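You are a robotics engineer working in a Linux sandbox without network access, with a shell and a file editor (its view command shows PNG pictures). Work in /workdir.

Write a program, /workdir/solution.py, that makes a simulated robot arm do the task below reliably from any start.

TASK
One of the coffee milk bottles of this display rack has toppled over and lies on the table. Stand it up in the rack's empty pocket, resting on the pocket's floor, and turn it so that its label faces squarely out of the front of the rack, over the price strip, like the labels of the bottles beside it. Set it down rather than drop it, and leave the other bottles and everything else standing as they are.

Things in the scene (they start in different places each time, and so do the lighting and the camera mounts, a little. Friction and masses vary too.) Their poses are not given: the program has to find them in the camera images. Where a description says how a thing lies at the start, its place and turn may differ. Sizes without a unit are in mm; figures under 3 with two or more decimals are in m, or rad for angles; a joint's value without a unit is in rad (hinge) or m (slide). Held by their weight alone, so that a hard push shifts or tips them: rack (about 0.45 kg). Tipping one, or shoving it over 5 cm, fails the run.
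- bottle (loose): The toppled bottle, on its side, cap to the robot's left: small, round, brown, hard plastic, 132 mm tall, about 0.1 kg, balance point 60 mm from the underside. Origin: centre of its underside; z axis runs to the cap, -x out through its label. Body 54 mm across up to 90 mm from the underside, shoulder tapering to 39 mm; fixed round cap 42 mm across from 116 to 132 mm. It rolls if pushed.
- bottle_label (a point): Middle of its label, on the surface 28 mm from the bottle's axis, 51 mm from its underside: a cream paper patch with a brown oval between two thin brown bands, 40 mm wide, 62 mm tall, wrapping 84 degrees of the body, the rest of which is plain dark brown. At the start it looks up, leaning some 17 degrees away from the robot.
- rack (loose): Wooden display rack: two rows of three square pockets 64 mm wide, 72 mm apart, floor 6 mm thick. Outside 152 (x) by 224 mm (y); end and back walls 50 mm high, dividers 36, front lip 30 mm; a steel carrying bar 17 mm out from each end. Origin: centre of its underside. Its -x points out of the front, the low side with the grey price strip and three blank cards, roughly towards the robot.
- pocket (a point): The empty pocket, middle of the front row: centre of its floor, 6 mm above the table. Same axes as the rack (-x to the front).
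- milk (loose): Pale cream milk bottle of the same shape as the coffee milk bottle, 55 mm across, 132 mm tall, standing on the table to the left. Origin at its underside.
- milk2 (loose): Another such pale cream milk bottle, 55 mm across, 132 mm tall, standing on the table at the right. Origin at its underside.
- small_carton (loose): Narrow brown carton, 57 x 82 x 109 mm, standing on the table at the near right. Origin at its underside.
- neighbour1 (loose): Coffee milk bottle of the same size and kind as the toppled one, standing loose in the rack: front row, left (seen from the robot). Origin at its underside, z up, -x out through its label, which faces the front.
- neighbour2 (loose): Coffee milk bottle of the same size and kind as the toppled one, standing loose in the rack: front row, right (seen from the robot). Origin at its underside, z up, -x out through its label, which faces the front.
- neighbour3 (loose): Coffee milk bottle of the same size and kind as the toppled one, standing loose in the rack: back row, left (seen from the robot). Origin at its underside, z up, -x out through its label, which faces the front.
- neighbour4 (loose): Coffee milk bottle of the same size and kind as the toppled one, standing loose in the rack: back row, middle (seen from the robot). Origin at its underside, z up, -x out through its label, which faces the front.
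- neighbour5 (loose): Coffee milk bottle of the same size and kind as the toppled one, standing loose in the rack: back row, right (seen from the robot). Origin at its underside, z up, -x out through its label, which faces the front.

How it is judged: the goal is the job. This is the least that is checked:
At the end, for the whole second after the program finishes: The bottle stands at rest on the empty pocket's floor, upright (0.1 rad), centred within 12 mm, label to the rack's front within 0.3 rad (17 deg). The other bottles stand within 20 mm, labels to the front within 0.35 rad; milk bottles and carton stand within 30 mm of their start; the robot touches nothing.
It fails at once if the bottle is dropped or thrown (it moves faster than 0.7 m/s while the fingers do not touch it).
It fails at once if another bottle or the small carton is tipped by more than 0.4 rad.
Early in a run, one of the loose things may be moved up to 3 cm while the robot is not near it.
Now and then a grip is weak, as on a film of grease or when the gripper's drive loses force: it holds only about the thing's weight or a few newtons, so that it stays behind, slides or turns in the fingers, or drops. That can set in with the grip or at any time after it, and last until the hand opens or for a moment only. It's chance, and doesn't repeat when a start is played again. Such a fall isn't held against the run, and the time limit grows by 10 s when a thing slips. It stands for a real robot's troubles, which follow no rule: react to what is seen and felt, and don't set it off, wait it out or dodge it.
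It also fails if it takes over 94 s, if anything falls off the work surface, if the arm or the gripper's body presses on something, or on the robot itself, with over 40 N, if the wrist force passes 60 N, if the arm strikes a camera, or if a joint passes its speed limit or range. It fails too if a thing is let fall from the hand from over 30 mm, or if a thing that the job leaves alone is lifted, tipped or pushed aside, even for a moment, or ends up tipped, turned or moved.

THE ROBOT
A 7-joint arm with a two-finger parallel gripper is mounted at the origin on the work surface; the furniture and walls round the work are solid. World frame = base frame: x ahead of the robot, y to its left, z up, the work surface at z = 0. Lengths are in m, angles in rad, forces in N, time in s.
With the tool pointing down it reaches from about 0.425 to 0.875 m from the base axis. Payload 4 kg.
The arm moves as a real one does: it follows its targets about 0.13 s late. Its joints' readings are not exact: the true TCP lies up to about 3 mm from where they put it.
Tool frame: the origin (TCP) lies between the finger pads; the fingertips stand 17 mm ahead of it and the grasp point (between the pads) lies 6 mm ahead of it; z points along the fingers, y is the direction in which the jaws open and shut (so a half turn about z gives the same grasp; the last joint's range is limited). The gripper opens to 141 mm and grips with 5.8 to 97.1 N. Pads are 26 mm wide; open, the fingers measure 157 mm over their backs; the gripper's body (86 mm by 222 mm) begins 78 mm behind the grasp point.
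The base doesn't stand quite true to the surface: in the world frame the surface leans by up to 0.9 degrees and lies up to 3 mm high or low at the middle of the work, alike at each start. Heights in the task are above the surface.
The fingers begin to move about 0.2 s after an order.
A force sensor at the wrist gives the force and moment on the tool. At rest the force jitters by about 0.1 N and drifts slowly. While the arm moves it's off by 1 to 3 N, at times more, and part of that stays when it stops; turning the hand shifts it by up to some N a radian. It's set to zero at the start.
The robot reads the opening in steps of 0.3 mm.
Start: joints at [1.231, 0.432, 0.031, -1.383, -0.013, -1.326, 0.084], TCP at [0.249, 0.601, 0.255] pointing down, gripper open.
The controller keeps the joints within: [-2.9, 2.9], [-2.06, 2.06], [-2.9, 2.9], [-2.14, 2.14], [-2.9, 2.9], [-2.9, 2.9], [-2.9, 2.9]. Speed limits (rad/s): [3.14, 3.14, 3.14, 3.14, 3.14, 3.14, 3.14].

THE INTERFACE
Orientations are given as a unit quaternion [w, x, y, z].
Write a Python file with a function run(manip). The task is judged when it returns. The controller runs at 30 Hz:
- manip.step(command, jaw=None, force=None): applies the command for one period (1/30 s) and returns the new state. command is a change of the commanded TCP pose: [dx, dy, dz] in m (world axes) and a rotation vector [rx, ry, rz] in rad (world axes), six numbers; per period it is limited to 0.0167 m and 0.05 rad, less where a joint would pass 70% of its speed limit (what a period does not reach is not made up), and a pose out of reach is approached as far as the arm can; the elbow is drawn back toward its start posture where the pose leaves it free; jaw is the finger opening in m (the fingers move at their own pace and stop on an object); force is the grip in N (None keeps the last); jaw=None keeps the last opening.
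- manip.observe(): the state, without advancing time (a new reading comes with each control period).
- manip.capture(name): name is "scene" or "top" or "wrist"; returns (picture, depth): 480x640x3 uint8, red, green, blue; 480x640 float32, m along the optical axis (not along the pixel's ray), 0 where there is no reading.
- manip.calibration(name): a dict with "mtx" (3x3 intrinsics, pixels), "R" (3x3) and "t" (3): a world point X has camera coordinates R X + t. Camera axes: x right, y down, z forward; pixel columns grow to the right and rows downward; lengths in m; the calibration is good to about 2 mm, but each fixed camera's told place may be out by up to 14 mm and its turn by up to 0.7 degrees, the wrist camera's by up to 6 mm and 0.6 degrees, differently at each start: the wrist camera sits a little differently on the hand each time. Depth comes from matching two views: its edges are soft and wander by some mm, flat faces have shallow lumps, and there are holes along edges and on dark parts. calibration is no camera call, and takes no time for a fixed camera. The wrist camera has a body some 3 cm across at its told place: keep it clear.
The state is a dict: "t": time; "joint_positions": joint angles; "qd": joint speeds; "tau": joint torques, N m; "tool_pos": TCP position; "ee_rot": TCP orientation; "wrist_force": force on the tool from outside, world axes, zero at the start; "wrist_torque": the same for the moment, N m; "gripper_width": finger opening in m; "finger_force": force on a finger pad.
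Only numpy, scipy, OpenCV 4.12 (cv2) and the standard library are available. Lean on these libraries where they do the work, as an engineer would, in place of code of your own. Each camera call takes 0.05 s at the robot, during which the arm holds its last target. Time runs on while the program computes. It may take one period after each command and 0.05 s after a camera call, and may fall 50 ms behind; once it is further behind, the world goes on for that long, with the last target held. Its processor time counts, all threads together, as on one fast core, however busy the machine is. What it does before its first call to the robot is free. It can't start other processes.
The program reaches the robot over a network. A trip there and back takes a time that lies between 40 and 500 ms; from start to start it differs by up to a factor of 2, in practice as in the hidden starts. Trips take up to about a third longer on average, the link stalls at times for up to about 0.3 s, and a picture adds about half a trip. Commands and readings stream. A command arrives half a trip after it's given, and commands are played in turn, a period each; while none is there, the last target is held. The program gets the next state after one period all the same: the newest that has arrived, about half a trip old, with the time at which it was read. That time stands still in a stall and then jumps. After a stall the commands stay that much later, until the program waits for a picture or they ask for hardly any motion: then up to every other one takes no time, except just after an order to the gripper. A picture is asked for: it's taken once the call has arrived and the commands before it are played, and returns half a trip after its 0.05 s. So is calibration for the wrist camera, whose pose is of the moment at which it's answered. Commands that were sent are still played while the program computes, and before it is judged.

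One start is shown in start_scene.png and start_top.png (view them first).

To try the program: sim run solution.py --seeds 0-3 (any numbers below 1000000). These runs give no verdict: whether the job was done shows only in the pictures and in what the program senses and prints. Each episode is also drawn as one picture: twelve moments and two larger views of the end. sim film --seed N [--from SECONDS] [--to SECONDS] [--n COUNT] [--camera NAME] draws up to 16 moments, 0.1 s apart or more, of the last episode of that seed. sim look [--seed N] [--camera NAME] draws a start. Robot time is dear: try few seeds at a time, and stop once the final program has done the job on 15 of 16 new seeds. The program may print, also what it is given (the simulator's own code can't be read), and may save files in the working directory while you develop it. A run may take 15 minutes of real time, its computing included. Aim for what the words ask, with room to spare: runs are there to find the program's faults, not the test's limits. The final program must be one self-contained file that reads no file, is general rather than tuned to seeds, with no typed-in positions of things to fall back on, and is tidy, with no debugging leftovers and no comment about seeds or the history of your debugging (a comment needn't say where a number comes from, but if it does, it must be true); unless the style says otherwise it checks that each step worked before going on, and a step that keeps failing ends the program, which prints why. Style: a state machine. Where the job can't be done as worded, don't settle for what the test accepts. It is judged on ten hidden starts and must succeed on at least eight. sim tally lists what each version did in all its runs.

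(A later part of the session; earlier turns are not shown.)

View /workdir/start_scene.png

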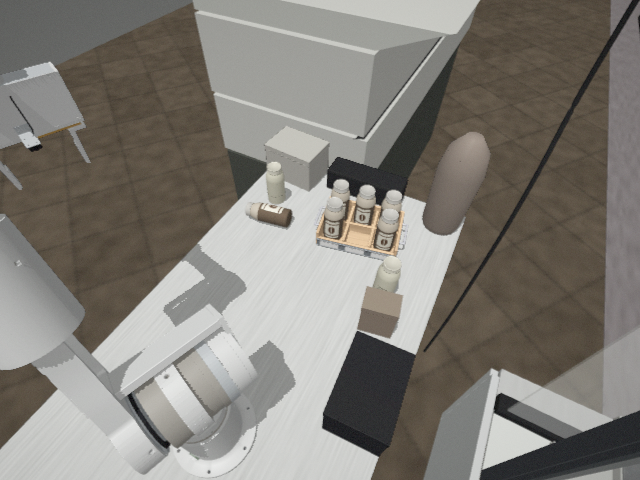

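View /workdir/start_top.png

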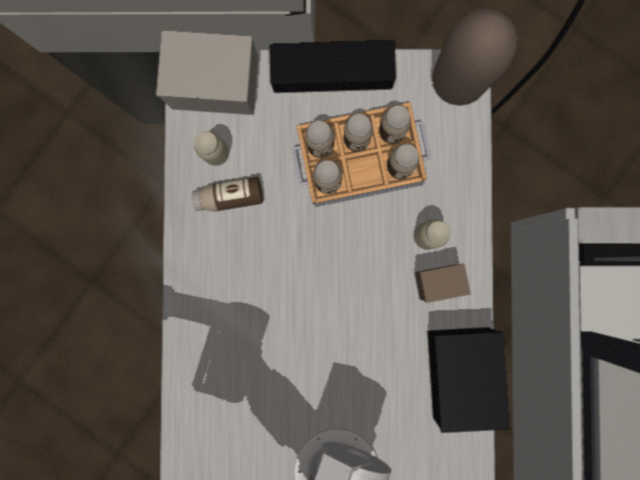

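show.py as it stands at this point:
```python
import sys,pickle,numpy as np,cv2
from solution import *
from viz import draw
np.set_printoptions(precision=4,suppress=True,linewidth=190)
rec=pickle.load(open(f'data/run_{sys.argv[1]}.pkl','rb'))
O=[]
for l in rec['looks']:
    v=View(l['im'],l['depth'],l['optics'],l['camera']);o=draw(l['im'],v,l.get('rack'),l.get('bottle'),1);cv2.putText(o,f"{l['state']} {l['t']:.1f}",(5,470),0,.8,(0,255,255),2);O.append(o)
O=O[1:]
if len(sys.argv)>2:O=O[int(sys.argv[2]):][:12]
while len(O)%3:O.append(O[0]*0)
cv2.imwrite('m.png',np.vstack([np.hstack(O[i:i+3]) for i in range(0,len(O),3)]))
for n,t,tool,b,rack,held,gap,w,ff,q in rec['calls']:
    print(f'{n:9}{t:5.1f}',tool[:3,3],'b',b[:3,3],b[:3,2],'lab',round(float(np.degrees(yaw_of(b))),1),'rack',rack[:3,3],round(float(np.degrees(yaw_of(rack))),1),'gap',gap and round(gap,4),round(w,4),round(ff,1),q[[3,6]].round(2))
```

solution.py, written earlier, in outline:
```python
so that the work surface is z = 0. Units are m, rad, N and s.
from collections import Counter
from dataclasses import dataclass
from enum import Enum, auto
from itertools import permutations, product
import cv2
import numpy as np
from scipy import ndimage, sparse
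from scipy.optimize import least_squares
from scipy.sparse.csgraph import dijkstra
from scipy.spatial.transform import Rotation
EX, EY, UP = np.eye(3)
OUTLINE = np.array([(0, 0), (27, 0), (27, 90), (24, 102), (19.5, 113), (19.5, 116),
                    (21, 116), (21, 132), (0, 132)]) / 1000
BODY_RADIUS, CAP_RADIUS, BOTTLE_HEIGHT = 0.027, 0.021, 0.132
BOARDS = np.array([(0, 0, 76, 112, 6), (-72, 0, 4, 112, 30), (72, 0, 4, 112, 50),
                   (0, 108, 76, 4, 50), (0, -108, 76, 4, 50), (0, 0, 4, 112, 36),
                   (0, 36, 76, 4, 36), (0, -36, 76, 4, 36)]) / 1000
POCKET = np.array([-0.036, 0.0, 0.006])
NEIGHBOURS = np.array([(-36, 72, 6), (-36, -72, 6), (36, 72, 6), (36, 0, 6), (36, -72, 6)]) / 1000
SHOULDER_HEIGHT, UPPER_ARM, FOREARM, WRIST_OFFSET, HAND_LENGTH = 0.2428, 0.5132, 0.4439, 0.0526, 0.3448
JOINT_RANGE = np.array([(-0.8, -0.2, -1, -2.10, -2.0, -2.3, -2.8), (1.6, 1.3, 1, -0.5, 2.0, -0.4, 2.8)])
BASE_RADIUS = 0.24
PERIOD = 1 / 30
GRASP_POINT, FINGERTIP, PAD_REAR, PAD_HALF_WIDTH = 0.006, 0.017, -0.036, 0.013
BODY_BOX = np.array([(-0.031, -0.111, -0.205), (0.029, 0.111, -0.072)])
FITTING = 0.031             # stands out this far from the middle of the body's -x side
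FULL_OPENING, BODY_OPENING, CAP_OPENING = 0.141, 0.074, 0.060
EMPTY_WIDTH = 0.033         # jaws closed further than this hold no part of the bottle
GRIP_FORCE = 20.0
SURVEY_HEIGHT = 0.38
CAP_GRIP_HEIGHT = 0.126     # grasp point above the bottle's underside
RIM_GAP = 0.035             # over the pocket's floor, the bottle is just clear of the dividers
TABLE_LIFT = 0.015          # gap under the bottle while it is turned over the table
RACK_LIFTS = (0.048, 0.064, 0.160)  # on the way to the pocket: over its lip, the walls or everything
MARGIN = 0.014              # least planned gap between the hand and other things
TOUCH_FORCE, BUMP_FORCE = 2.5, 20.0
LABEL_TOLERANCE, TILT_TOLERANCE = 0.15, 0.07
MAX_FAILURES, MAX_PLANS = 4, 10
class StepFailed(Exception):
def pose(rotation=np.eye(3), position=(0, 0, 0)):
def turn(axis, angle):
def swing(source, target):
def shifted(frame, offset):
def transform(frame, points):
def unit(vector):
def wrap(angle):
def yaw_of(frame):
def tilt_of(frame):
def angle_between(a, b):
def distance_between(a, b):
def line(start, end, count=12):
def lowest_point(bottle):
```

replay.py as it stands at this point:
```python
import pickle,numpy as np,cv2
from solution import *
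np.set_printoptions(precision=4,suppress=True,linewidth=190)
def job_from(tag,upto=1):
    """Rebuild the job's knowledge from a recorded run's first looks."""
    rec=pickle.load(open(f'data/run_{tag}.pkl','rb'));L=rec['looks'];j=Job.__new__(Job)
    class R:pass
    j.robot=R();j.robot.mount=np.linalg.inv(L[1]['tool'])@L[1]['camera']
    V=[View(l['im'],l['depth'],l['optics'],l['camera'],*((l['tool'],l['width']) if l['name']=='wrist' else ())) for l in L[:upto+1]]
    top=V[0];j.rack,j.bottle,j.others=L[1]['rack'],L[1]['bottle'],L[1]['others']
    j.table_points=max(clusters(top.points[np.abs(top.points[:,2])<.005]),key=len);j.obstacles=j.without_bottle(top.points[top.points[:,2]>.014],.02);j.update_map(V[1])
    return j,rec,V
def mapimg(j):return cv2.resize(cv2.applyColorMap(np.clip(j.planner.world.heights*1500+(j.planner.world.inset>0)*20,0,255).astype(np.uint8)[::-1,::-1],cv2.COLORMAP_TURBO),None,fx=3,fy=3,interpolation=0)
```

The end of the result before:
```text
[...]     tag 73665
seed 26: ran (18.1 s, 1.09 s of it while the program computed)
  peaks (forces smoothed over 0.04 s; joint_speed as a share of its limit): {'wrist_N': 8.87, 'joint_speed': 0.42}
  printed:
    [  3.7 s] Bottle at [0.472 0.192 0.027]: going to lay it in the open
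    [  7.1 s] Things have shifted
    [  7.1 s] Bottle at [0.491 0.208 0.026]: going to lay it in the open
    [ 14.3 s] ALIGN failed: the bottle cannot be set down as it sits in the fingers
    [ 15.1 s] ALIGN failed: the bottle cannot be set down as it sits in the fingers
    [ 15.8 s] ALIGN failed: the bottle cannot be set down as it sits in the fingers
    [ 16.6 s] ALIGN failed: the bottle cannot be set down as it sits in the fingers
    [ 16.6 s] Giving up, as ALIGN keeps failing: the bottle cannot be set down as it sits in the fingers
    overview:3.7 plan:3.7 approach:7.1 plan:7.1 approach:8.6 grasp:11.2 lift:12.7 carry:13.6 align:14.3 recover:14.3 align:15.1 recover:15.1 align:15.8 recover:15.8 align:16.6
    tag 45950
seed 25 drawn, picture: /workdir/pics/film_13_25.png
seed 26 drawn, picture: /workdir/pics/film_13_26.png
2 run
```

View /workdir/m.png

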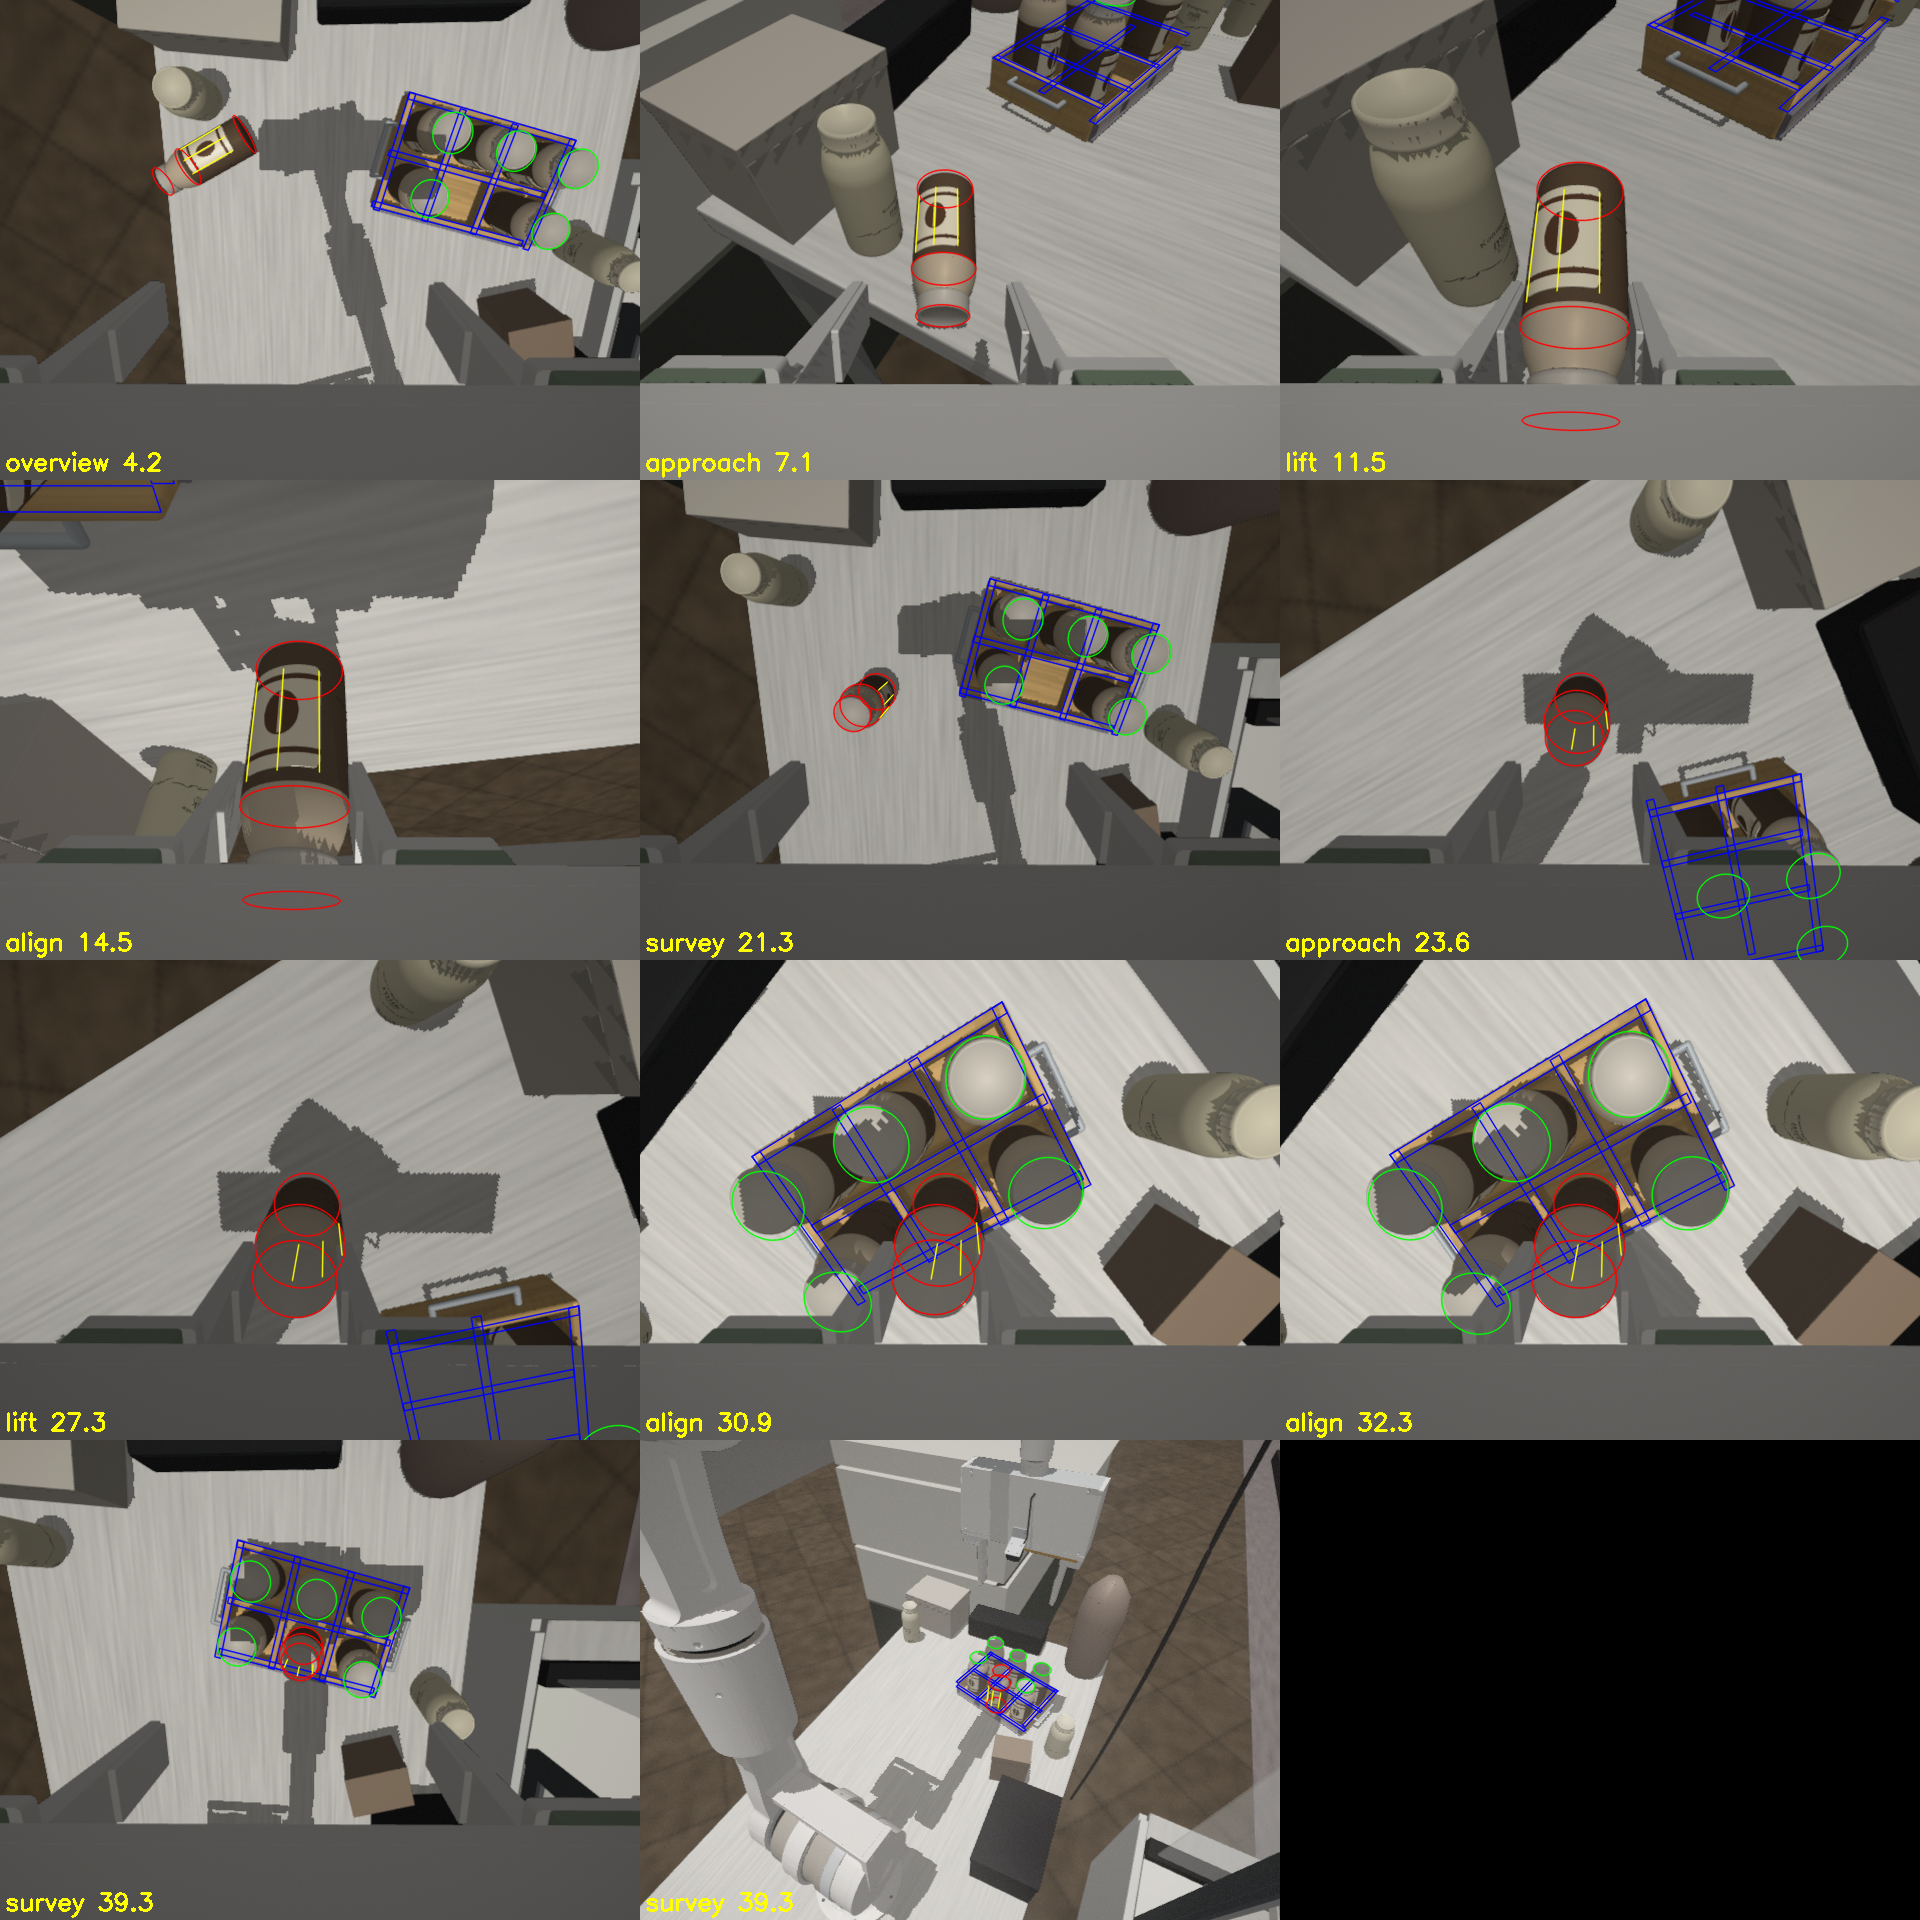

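```bash
cd /workdir; python3 show.py 45950 | tail -9; cat > a7.py <<'E'
import sys,pickle,numpy as np
from solution import *
np.set_printoptions(precision=1,suppress=True,linewidth=190)
for tag in sys.argv[1:]:
  rec=pickle.load(open(f'data/run_{tag}.pkl','rb'));S=rec['steps'];p=S[0][3]['tool_pos'].copy();t=np.array([s[3]['t'] for s in S]);R=Rotation.from_quat(S[0][3]['ee_rot'],scalar_first=True)
  for i,(n,c,k,s) in enumerate(S[:-1]):
    p+=c[:3];R=Rotation.from_rotvec(c[3:])*R
    if t[i+1]-t[i]>.45 or (n=='grasp' and S[i+1][0]!=n):print(tag,n,round(t[i],1),(S[i+1][3]['tool_pos']-p)*1e3,(Rotation.from_quat(S[i+1][3]['ee_rot'],scalar_first=True)*R.inv()).as_rotvec()*1e3)
E
python3 a7.py 77693 73665; python3 - <<'E'
from replay import *
j,rec,V=job_from(45950);P=j.planner;b=j.bottle
spots=P.free_spots();print(len(spots))
yaws = turn(UP, np.arange(0, 2 * np.pi, np.pi / 8));targets = pose(yaws[None], spots[:, None] + TABLE_LIFT * UP).reshape(-1, 4, 4)
costs=np.repeat(P._spot_costs(spots,b,j.rack),16)
for sp in((.068,40,0,1),(.068,30,0,1),(.06,20,0,1),(.068,40,0,-1),(.068,40,-15,1),(.06,20,-15,1)):
        g=P.side_grip(b,*sp);T=(b@g)[None]
        spins = np.abs(joints_for(targets @ g)[:, 6] - joints_for(T)[0, 6])
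        order = np.argsort(costs + 0.02 * (angle_between(targets, b)+spins));order = order[reachable(targets[order] @ g)&(spins[order]<4)][:150]
        room = P.hand_room(targets[order] @ g, BODY_OPENING, headroom=0.015 + TABLE_LIFT)
        print(sp,joints_for(T).round(2),P.hand_room(T,BODY_OPENING),len(order),(room>.03).sum())
        for t in targets[order[room>.03][:2]]:
            for w in P._table_ways(shifted(b,.015*UP),t):
                print('     ',t[:2,3],P.hand_room(w@g,BODY_OPENING).min().round(3),P.world.clearance(w,BOTTLE_BALLS).min().round(3),reachable(w@g).all(),joints_for(w@g).min(0).round(2),joints_for(w@g).max(0).round(2))
E
```

```text
lift      12.7 [0.4892 0.2034 0.0482] b [0.4679 0.1464 0.0426] [ 0.3594  0.9332 -0.0029] lab 159.5 rack [ 0.5231 -0.1201  0.0009] -8.3 gap None 0.0534 20.0 [-1.9   2.37]
carry     13.6 [0.4586 0.1631 0.0489] b [0.4679 0.1464 0.0426] [ 0.3594  0.9332 -0.0029] lab 159.5 rack [ 0.5231 -0.1201  0.0009] -8.3 gap None 0.0534 20.0 [-2.02  2.12]
align     14.3 [0.4397 0.1347 0.0481] b [0.4402 0.0741 0.0424] [0.0026 1.     0.    ] lab 179.8 rack [ 0.5231 -0.1201  0.0009] -8.3 gap None 0.0534 20.0 [-2.08  1.95]
recover   14.3 [0.4397 0.1347 0.0481] b [0.4402 0.0741 0.0424] [0.0026 1.     0.    ] lab 179.8 rack [ 0.5231 -0.1201  0.0009] -8.3 gap None 0.0534 20.0 [-2.08  1.95]
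align     15.1 [0.4393 0.1348 0.0481] b [0.4399 0.074  0.0424] [-0.0009  1.      0.0017] lab 179.7 rack [ 0.5231 -0.1201  0.0009] -8.3 gap None 0.0534 20.0 [-2.09  1.95]
recover   15.1 [0.4393 0.1348 0.0481] b [0.4399 0.074  0.0424] [-0.0009  1.      0.0017] lab 179.7 rack [ 0.5231 -0.1201  0.0009] -8.3 gap None 0.0534 20.0 [-2.09  1.95]
align     15.8 [0.4391 0.1347 0.0478] b [0.4397 0.0743 0.042 ] [-0.0001  1.      0.0034] lab 179.4 rack [ 0.5231 -0.1201  0.0009] -8.3 gap None 0.0534 20.0 [-2.09  1.95]
recover   15.8 [0.4391 0.1347 0.0478] b [0.4397 0.0743 0.042 ] [-0.0001  1.      0.0034] lab 179.4 rack [ 0.5231 -0.1201  0.0009] -8.3 gap None 0.0534 20.0 [-2.09  1.95]
align     16.6 [0.439  0.1346 0.0475] b [0.4395 0.0739 0.0417] [0.001  1.     0.0024] lab 179.5 rack [ 0.5231 -0.1201  0.0009] -8.3 gap None 0.0534 20.0 [-2.09  1.94]
77693 overview 3.6 [ 0.7 -1.2  3.5] [-4.5 -3.1  1.7]
77693 approach 6.6 [ 2.4 -3.3  3.2] [-4.1  2.1 -5.9]
77693 grasp 10.0 [ 1.1 -1.4  2.3] [-6.9  2.5 -0.8]
77693 lift 11.0 [ 0.6 -1.4  3.5] [-4.7  2.7 -2.3]
77693 align 14.0 [0.4 0.2 3.9] [-1.5  2.4  8.1]
77693 survey 20.7 [ 0.4 -1.3  4. ] [-4.2 -3.6  2.2]
77693 approach 23.1 [ 1.1 -5.1  3.3] [-1.7 -4.8 -4.3]
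77693 grasp 25.8 [-0.6 -1.9  2.7] [-0.6 -3.5  1.9]
77693 lift 26.8 [ 0.7 -1.3  3.7] [ 0.4 -5.8  1.9]
77693 align 30.4 [ 1.5 -1.3  3.4] [-5.6  1.8  1.7]
77693 align 31.8 [ 0.7 -1.4  3.5] [-5.3  1.1  1.7]
73665 overview 3.3 [ 1.1 -2.9  3.6] [-4.9 -3.2 -1.6]
73665 approach 5.6 [ 1.2 -2.9  3.6] [-1.9 -4.4  3. ]
73665 approach 7.0 [ 0.7 -1.4  3.5] [-0.5 -4.4  3.7]
73665 grasp 10.1 [ 0.7 -2.   3.7] [-1.3 -5.2  2.8]
73665 lift 11.1 [ 0.6 -1.3  3.5] [-0.4 -4.3  3.7]
73665 survey 22.5 [ 0.7 -3.3  3.6] [-5.2 -2.7 -1.3]
73665 approach 24.4 [ 1.3 -3.3  3.7] [-5.  -2.7 -2.9]
73665 grasp 26.9 [ 0.8 -1.9  3.6] [-5.  -3.   1.2]
73665 align 31.8 [ 1.2 -1.3  3.1] [-1.5 -4.8  2. ]
73665 align 34.1 [ 0.8 -1.3  3.6] [-1.7 -5.6  2. ]
73665 align 35.3 [ 0.7 -0.8  3.5] [-1.5 -5.   3. ]
43
(0.068, 40, 0, 1) [[ 0.71  0.8   0.   -1.58 -0.32 -1.42  2.8 ]] [0.] 150 8
      [0.41 0.17] 0.0 0.078 True [ 0.08  0.46  0.   -1.79 -0.32 -1.52  0.5 ] [ 0.71  0.78  0.   -1.58  0.54 -1.15  2.79]
      [0.41 0.17] 0.0 0.078 False [ 0.08  0.41  0.   -1.89 -0.32 -1.52  0.5 ] [ 0.75  0.78  0.   -1.58  0.54 -1.11  2.84]
      [0.41 0.17] 0.0 0.078 False [ 0.08  0.4   0.   -1.91 -0.32 -1.52  0.5 ] [ 0.75  0.78  0.   -1.58  0.54 -1.1   2.85]
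      [0.41 0.17] 0.0 0.007 True [ 0.08  0.51  0.   -1.71 -0.34 -1.56  0.5 ] [ 0.71  0.9   0.   -1.33  0.54 -1.19  2.79]
      [0.44 0.14] 0.0 0.072 False [ 0.71  0.55  0.   -1.94 -0.63 -1.44 -3.05] [ 0.86  0.78  0.   -1.58 -0.32 -1.22  3.08]
      [0.44 0.14] 0.0 0.078 False [ 0.68  0.52  0.   -1.97 -0.63 -1.44 -3.04] [ 0.86  0.78  0.   -1.58 -0.32 -1.19  3.09]
      [0.44 0.14] 0.0 0.078 False [ 0.71  0.51  0.   -1.98 -0.63 -1.44 -3.14] [ 0.86  0.78  0.   -1.58 -0.3  -1.19  3.  ]
      [0.44 0.14] 0.0 0.005 False [ 0.67  0.58  0.   -1.93 -0.63 -1.56 -3.1 ] [ 0.86  0.9   0.   -1.33 -0.32 -1.24  3.03]
(0.068, 30, 0, 1) [[ 0.67  0.69  0.   -1.69 -0.28 -1.25  2.76]] [0.] 150 7
      [0.44 0.14] 0.0 0.072 False [ 0.67  0.51  0.   -2.   -0.72 -1.44 -3.03] [ 0.92  0.73  0.   -1.68 -0.28 -1.08  3.08]
      [0.44 0.14] 0.0 0.078 False [ 0.64  0.47  0.   -2.07 -0.73 -1.44 -3.03] [ 0.91  0.73  0.   -1.68 -0.28 -1.04  3.08]
      [0.44 0.14] 0.0 0.078 False [ 0.67  0.45  0.   -2.08 -0.71 -1.44 -2.98] [ 0.93  0.73  0.   -1.68 -0.27 -1.04  3.14]
      [0.44 0.14] 0.0 0.005 False [ 0.64  0.57  0.   -1.94 -0.73 -1.44 -3.09] [ 0.91  0.79  0.   -1.44 -0.28 -1.12  3.02]
      [0.47 0.17] 0.0 0.066 False [ 0.67  0.42  0.   -2.14 -0.96 -1.27 -3.11] [ 1.    0.67  0.   -1.68 -0.28 -0.93  3.02]
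      [0.47 0.17] 0.0 0.074 False [ 0.65  0.41  0.   -2.16 -0.96 -1.27 -3.12] [ 1.    0.67  0.   -1.68 -0.28 -0.92  3.01]
      [0.47 0.17] 0.0 0.078 False [ 0.67  0.37  0.   -2.2  -0.96 -1.27 -3.06] [ 1.    0.67  0.   -1.68 -0.27 -0.91  3.08]
      [0.47 0.17] 0.0 0.001 False [ 0.64  0.47  0.   -2.1  -0.97 -1.38 -3.01] [ 1.    0.79  0.   -1.44 -0.28 -0.95  3.12]
(0.06, 20, 0, 1) [[ 0.62  0.58  0.   -1.81 -0.23 -1.07  2.69]] [0.0088] 150 9
      [0.47 0.14] 0.011 0.066 False [ 0.62  0.36  0.   -2.3  -1.15 -1.36 -3.11] [ 1.01  0.77  0.   -1.8  -0.23 -0.75  2.99]
      [0.47 0.14] 0.011 0.075 False [ 0.55  0.33  0.   -2.34 -1.18 -1.36 -2.95] [ 1.    0.77  0.   -1.8  -0.23 -0.71  3.13]
      [0.47 0.14] 0.011 0.078 False [ 0.62  0.29  0.   -2.37 -1.14 -1.36 -3.05] [ 1.02  0.77  0.   -1.8  -0.22 -0.74  3.05]
      [0.47 0.14] 0.0 0.0 False [ 0.59  0.42  0.   -2.24 -1.16 -1.36 -2.98] [ 1.    0.77  0.   -1.58 -0.22 -0.77  3.11]
      [0.44 0.14] 0.011 0.072 False [ 0.62  0.43  0.   -2.15 -0.86 -1.55 -3.01] [ 0.98  0.85  0.   -1.8  -0.23 -0.89  3.06]
      [0.44 0.14] 0.011 0.078 False [ 0.57  0.38  0.   -2.23 -0.88 -1.55 -3.01] [ 0.98  0.85  0.   -1.8  -0.23 -0.84  3.06]
      [0.44 0.14] 0.011 0.078 False [ 0.62  0.36  0.   -2.24 -0.85 -1.55 -2.94] [ 1.01  0.85  0.   -1.8  -0.22 -0.85  3.12]
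      [0.44 0.14] 0.0 0.005 False [ 0.59  0.5   0.   -2.06 -0.88 -1.55 -3.07] [ 0.97  0.85  0.   -1.58 -0.22 -0.92  3.  ]
(0.068, 40, 0, -1) [[ 0.71  0.8   0.   -1.58 -0.32 -1.42 -0.34]] [0.] 150 18
      [0.44 0.14] 0.0 0.072 True [ 0.71  0.55  0.   -1.94 -0.63 -1.44 -0.35] [ 0.86  0.78  0.   -1.58 -0.32 -1.22  2.7 ]
      [0.44 0.14] 0.0 0.078 True [ 0.68  0.52  0.   -1.97 -0.63 -1.44 -0.35] [ 0.86  0.78  0.   -1.58 -0.32 -1.19  2.7 ]
      [0.44 0.14] 0.0 0.078 True [ 0.71  0.51  0.   -1.98 -0.63 -1.44 -0.35] [ 0.86  0.78  0.   -1.58 -0.3  -1.19  2.7 ]
      [0.44 0.14] 0.0 0.005 True [ 0.67  0.58  0.   -1.93 -0.63 -1.56 -0.42] [ 0.86  0.9   0.   -1.33 -0.32 -1.24  2.7 ]
      [0.47 0.17] 0.0 0.066 True [ 0.7   0.45  0.   -2.09 -0.88 -1.44 -0.35] [ 0.94  0.78  0.   -1.58 -0.32 -1.03  2.63]
      [0.47 0.17] 0.0 0.074 True [ 0.68  0.45  0.   -2.09 -0.88 -1.44 -0.36] [ 0.94  0.78  0.   -1.58 -0.32 -1.02  2.63]
      [0.47 0.17] 0.0 0.078 False [ 0.71  0.42  0.   -2.11 -0.88 -1.44 -0.35] [ 0.94  0.78  0.   -1.58 -0.3  -1.01  2.63]
      [0.47 0.17] 0.0 0.001 True [ 0.67  0.48  0.   -2.08 -0.88 -1.56 -0.42] [ 0.94  0.9   0.   -1.33 -0.32 -1.04  2.63]
(0.068, 40, -15, 1) [[ 0.8   0.75  0.   -1.71 -0.47 -1.33  3.09]] [0.0056] 150 10
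      [0.47 0.14] 0.006 0.066 False [ 0.8   0.56  0.   -1.95 -0.72 -1.36 -3.07] [ 0.87  0.73  0.   -1.7  -0.47 -1.22  3.08]
      [0.47 0.14] 0.006 0.075 False [ 0.74  0.55  0.   -1.97 -0.72 -1.36 -3.08] [ 0.87  0.73  0.   -1.7  -0.47 -1.2   3.08]
      [0.47 0.14] 0.006 0.078 False [ 0.8   0.52  0.   -1.99 -0.72 -1.36 -3.13] [ 0.87  0.73  0.   -1.7  -0.45 -1.2   3.14]
      [0.47 0.14] 0.0 0.0 False [ 0.76  0.59  0.   -1.95 -0.72 -1.45 -3.01] [ 0.87  0.84  0.   -1.47 -0.47 -1.24  3.14]
      [0.44 0.14] 0.006 0.072 False [ 0.8   0.54  0.   -2.   -0.7  -1.36 -3.07] [ 0.91  0.73  0.   -1.7  -0.47 -1.22  3.08]
      [0.44 0.14] 0.006 0.078 False [ 0.78  0.52  0.   -2.02 -0.7  -1.36 -3.04] [ 0.91  0.73  0.   -1.7  -0.47 -1.19  3.11]
      [0.44 0.14] 0.006 0.078 False [ 0.8   0.51  0.   -2.02 -0.7  -1.36 -3.13] [ 0.91  0.73  0.   -1.7  -0.45 -1.2   3.14]
      [0.44 0.14] 0.0 0.005 False [ 0.76  0.57  0.   -2.   -0.7  -1.45 -3.01] [ 0.91  0.84  0.   -1.47 -0.47 -1.24  3.14]
(0.06, 20, -15, 1) [[ 0.74  0.52  0.   -1.97 -0.49 -0.94  3.07]] [0.0288] 150 11
      [0.47 0.14] 0.034 0.066 False [ 0.74  0.45  0.   -2.18 -0.97 -1.5  -3.05] [ 0.99  0.84  0.   -1.88 -0.48 -0.89  3.05]
      [0.47 0.14] 0.034 0.075 False [ 0.67  0.41  0.   -2.24 -1.   -1.5  -3.07] [ 0.98  0.84  0.   -1.88 -0.48 -0.84  3.05]
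      [0.47 0.14] 0.034 0.078 False [ 0.74  0.37  0.   -2.28 -0.95 -1.5  -2.96] [ 1.03  0.84  0.   -1.88 -0.48 -0.86  3.13]
      [0.47 0.14] 0.0 0.0 False [ 0.7   0.5   0.   -2.08 -0.98 -1.5  -3.13] [ 0.97  0.84  0.   -1.76 -0.47 -0.93  3.05]
      [0.44 0.14] 0.034 0.072 False [ 0.74  0.44  0.   -2.2  -0.95 -1.49 -3.05] [ 1.03  0.83  0.   -1.92 -0.48 -0.89  3.05]
      [0.44 0.14] 0.034 0.078 False [ 0.71  0.38  0.   -2.28 -0.97 -1.49 -3.02] [ 1.03  0.83  0.   -1.92 -0.48 -0.84  3.06]
      [0.44 0.14] 0.034 0.078 False [ 0.74  0.36  0.   -2.29 -0.93 -1.49 -2.96] [ 1.06  0.83  0.   -1.92 -0.48 -0.87  3.13]
      [0.44 0.14] 0.0 0.005 False [ 0.7   0.5   0.   -2.11 -0.97 -1.49 -3.13] [ 1.01  0.83  0.   -1.76 -0.47 -0.93  3.05]
```

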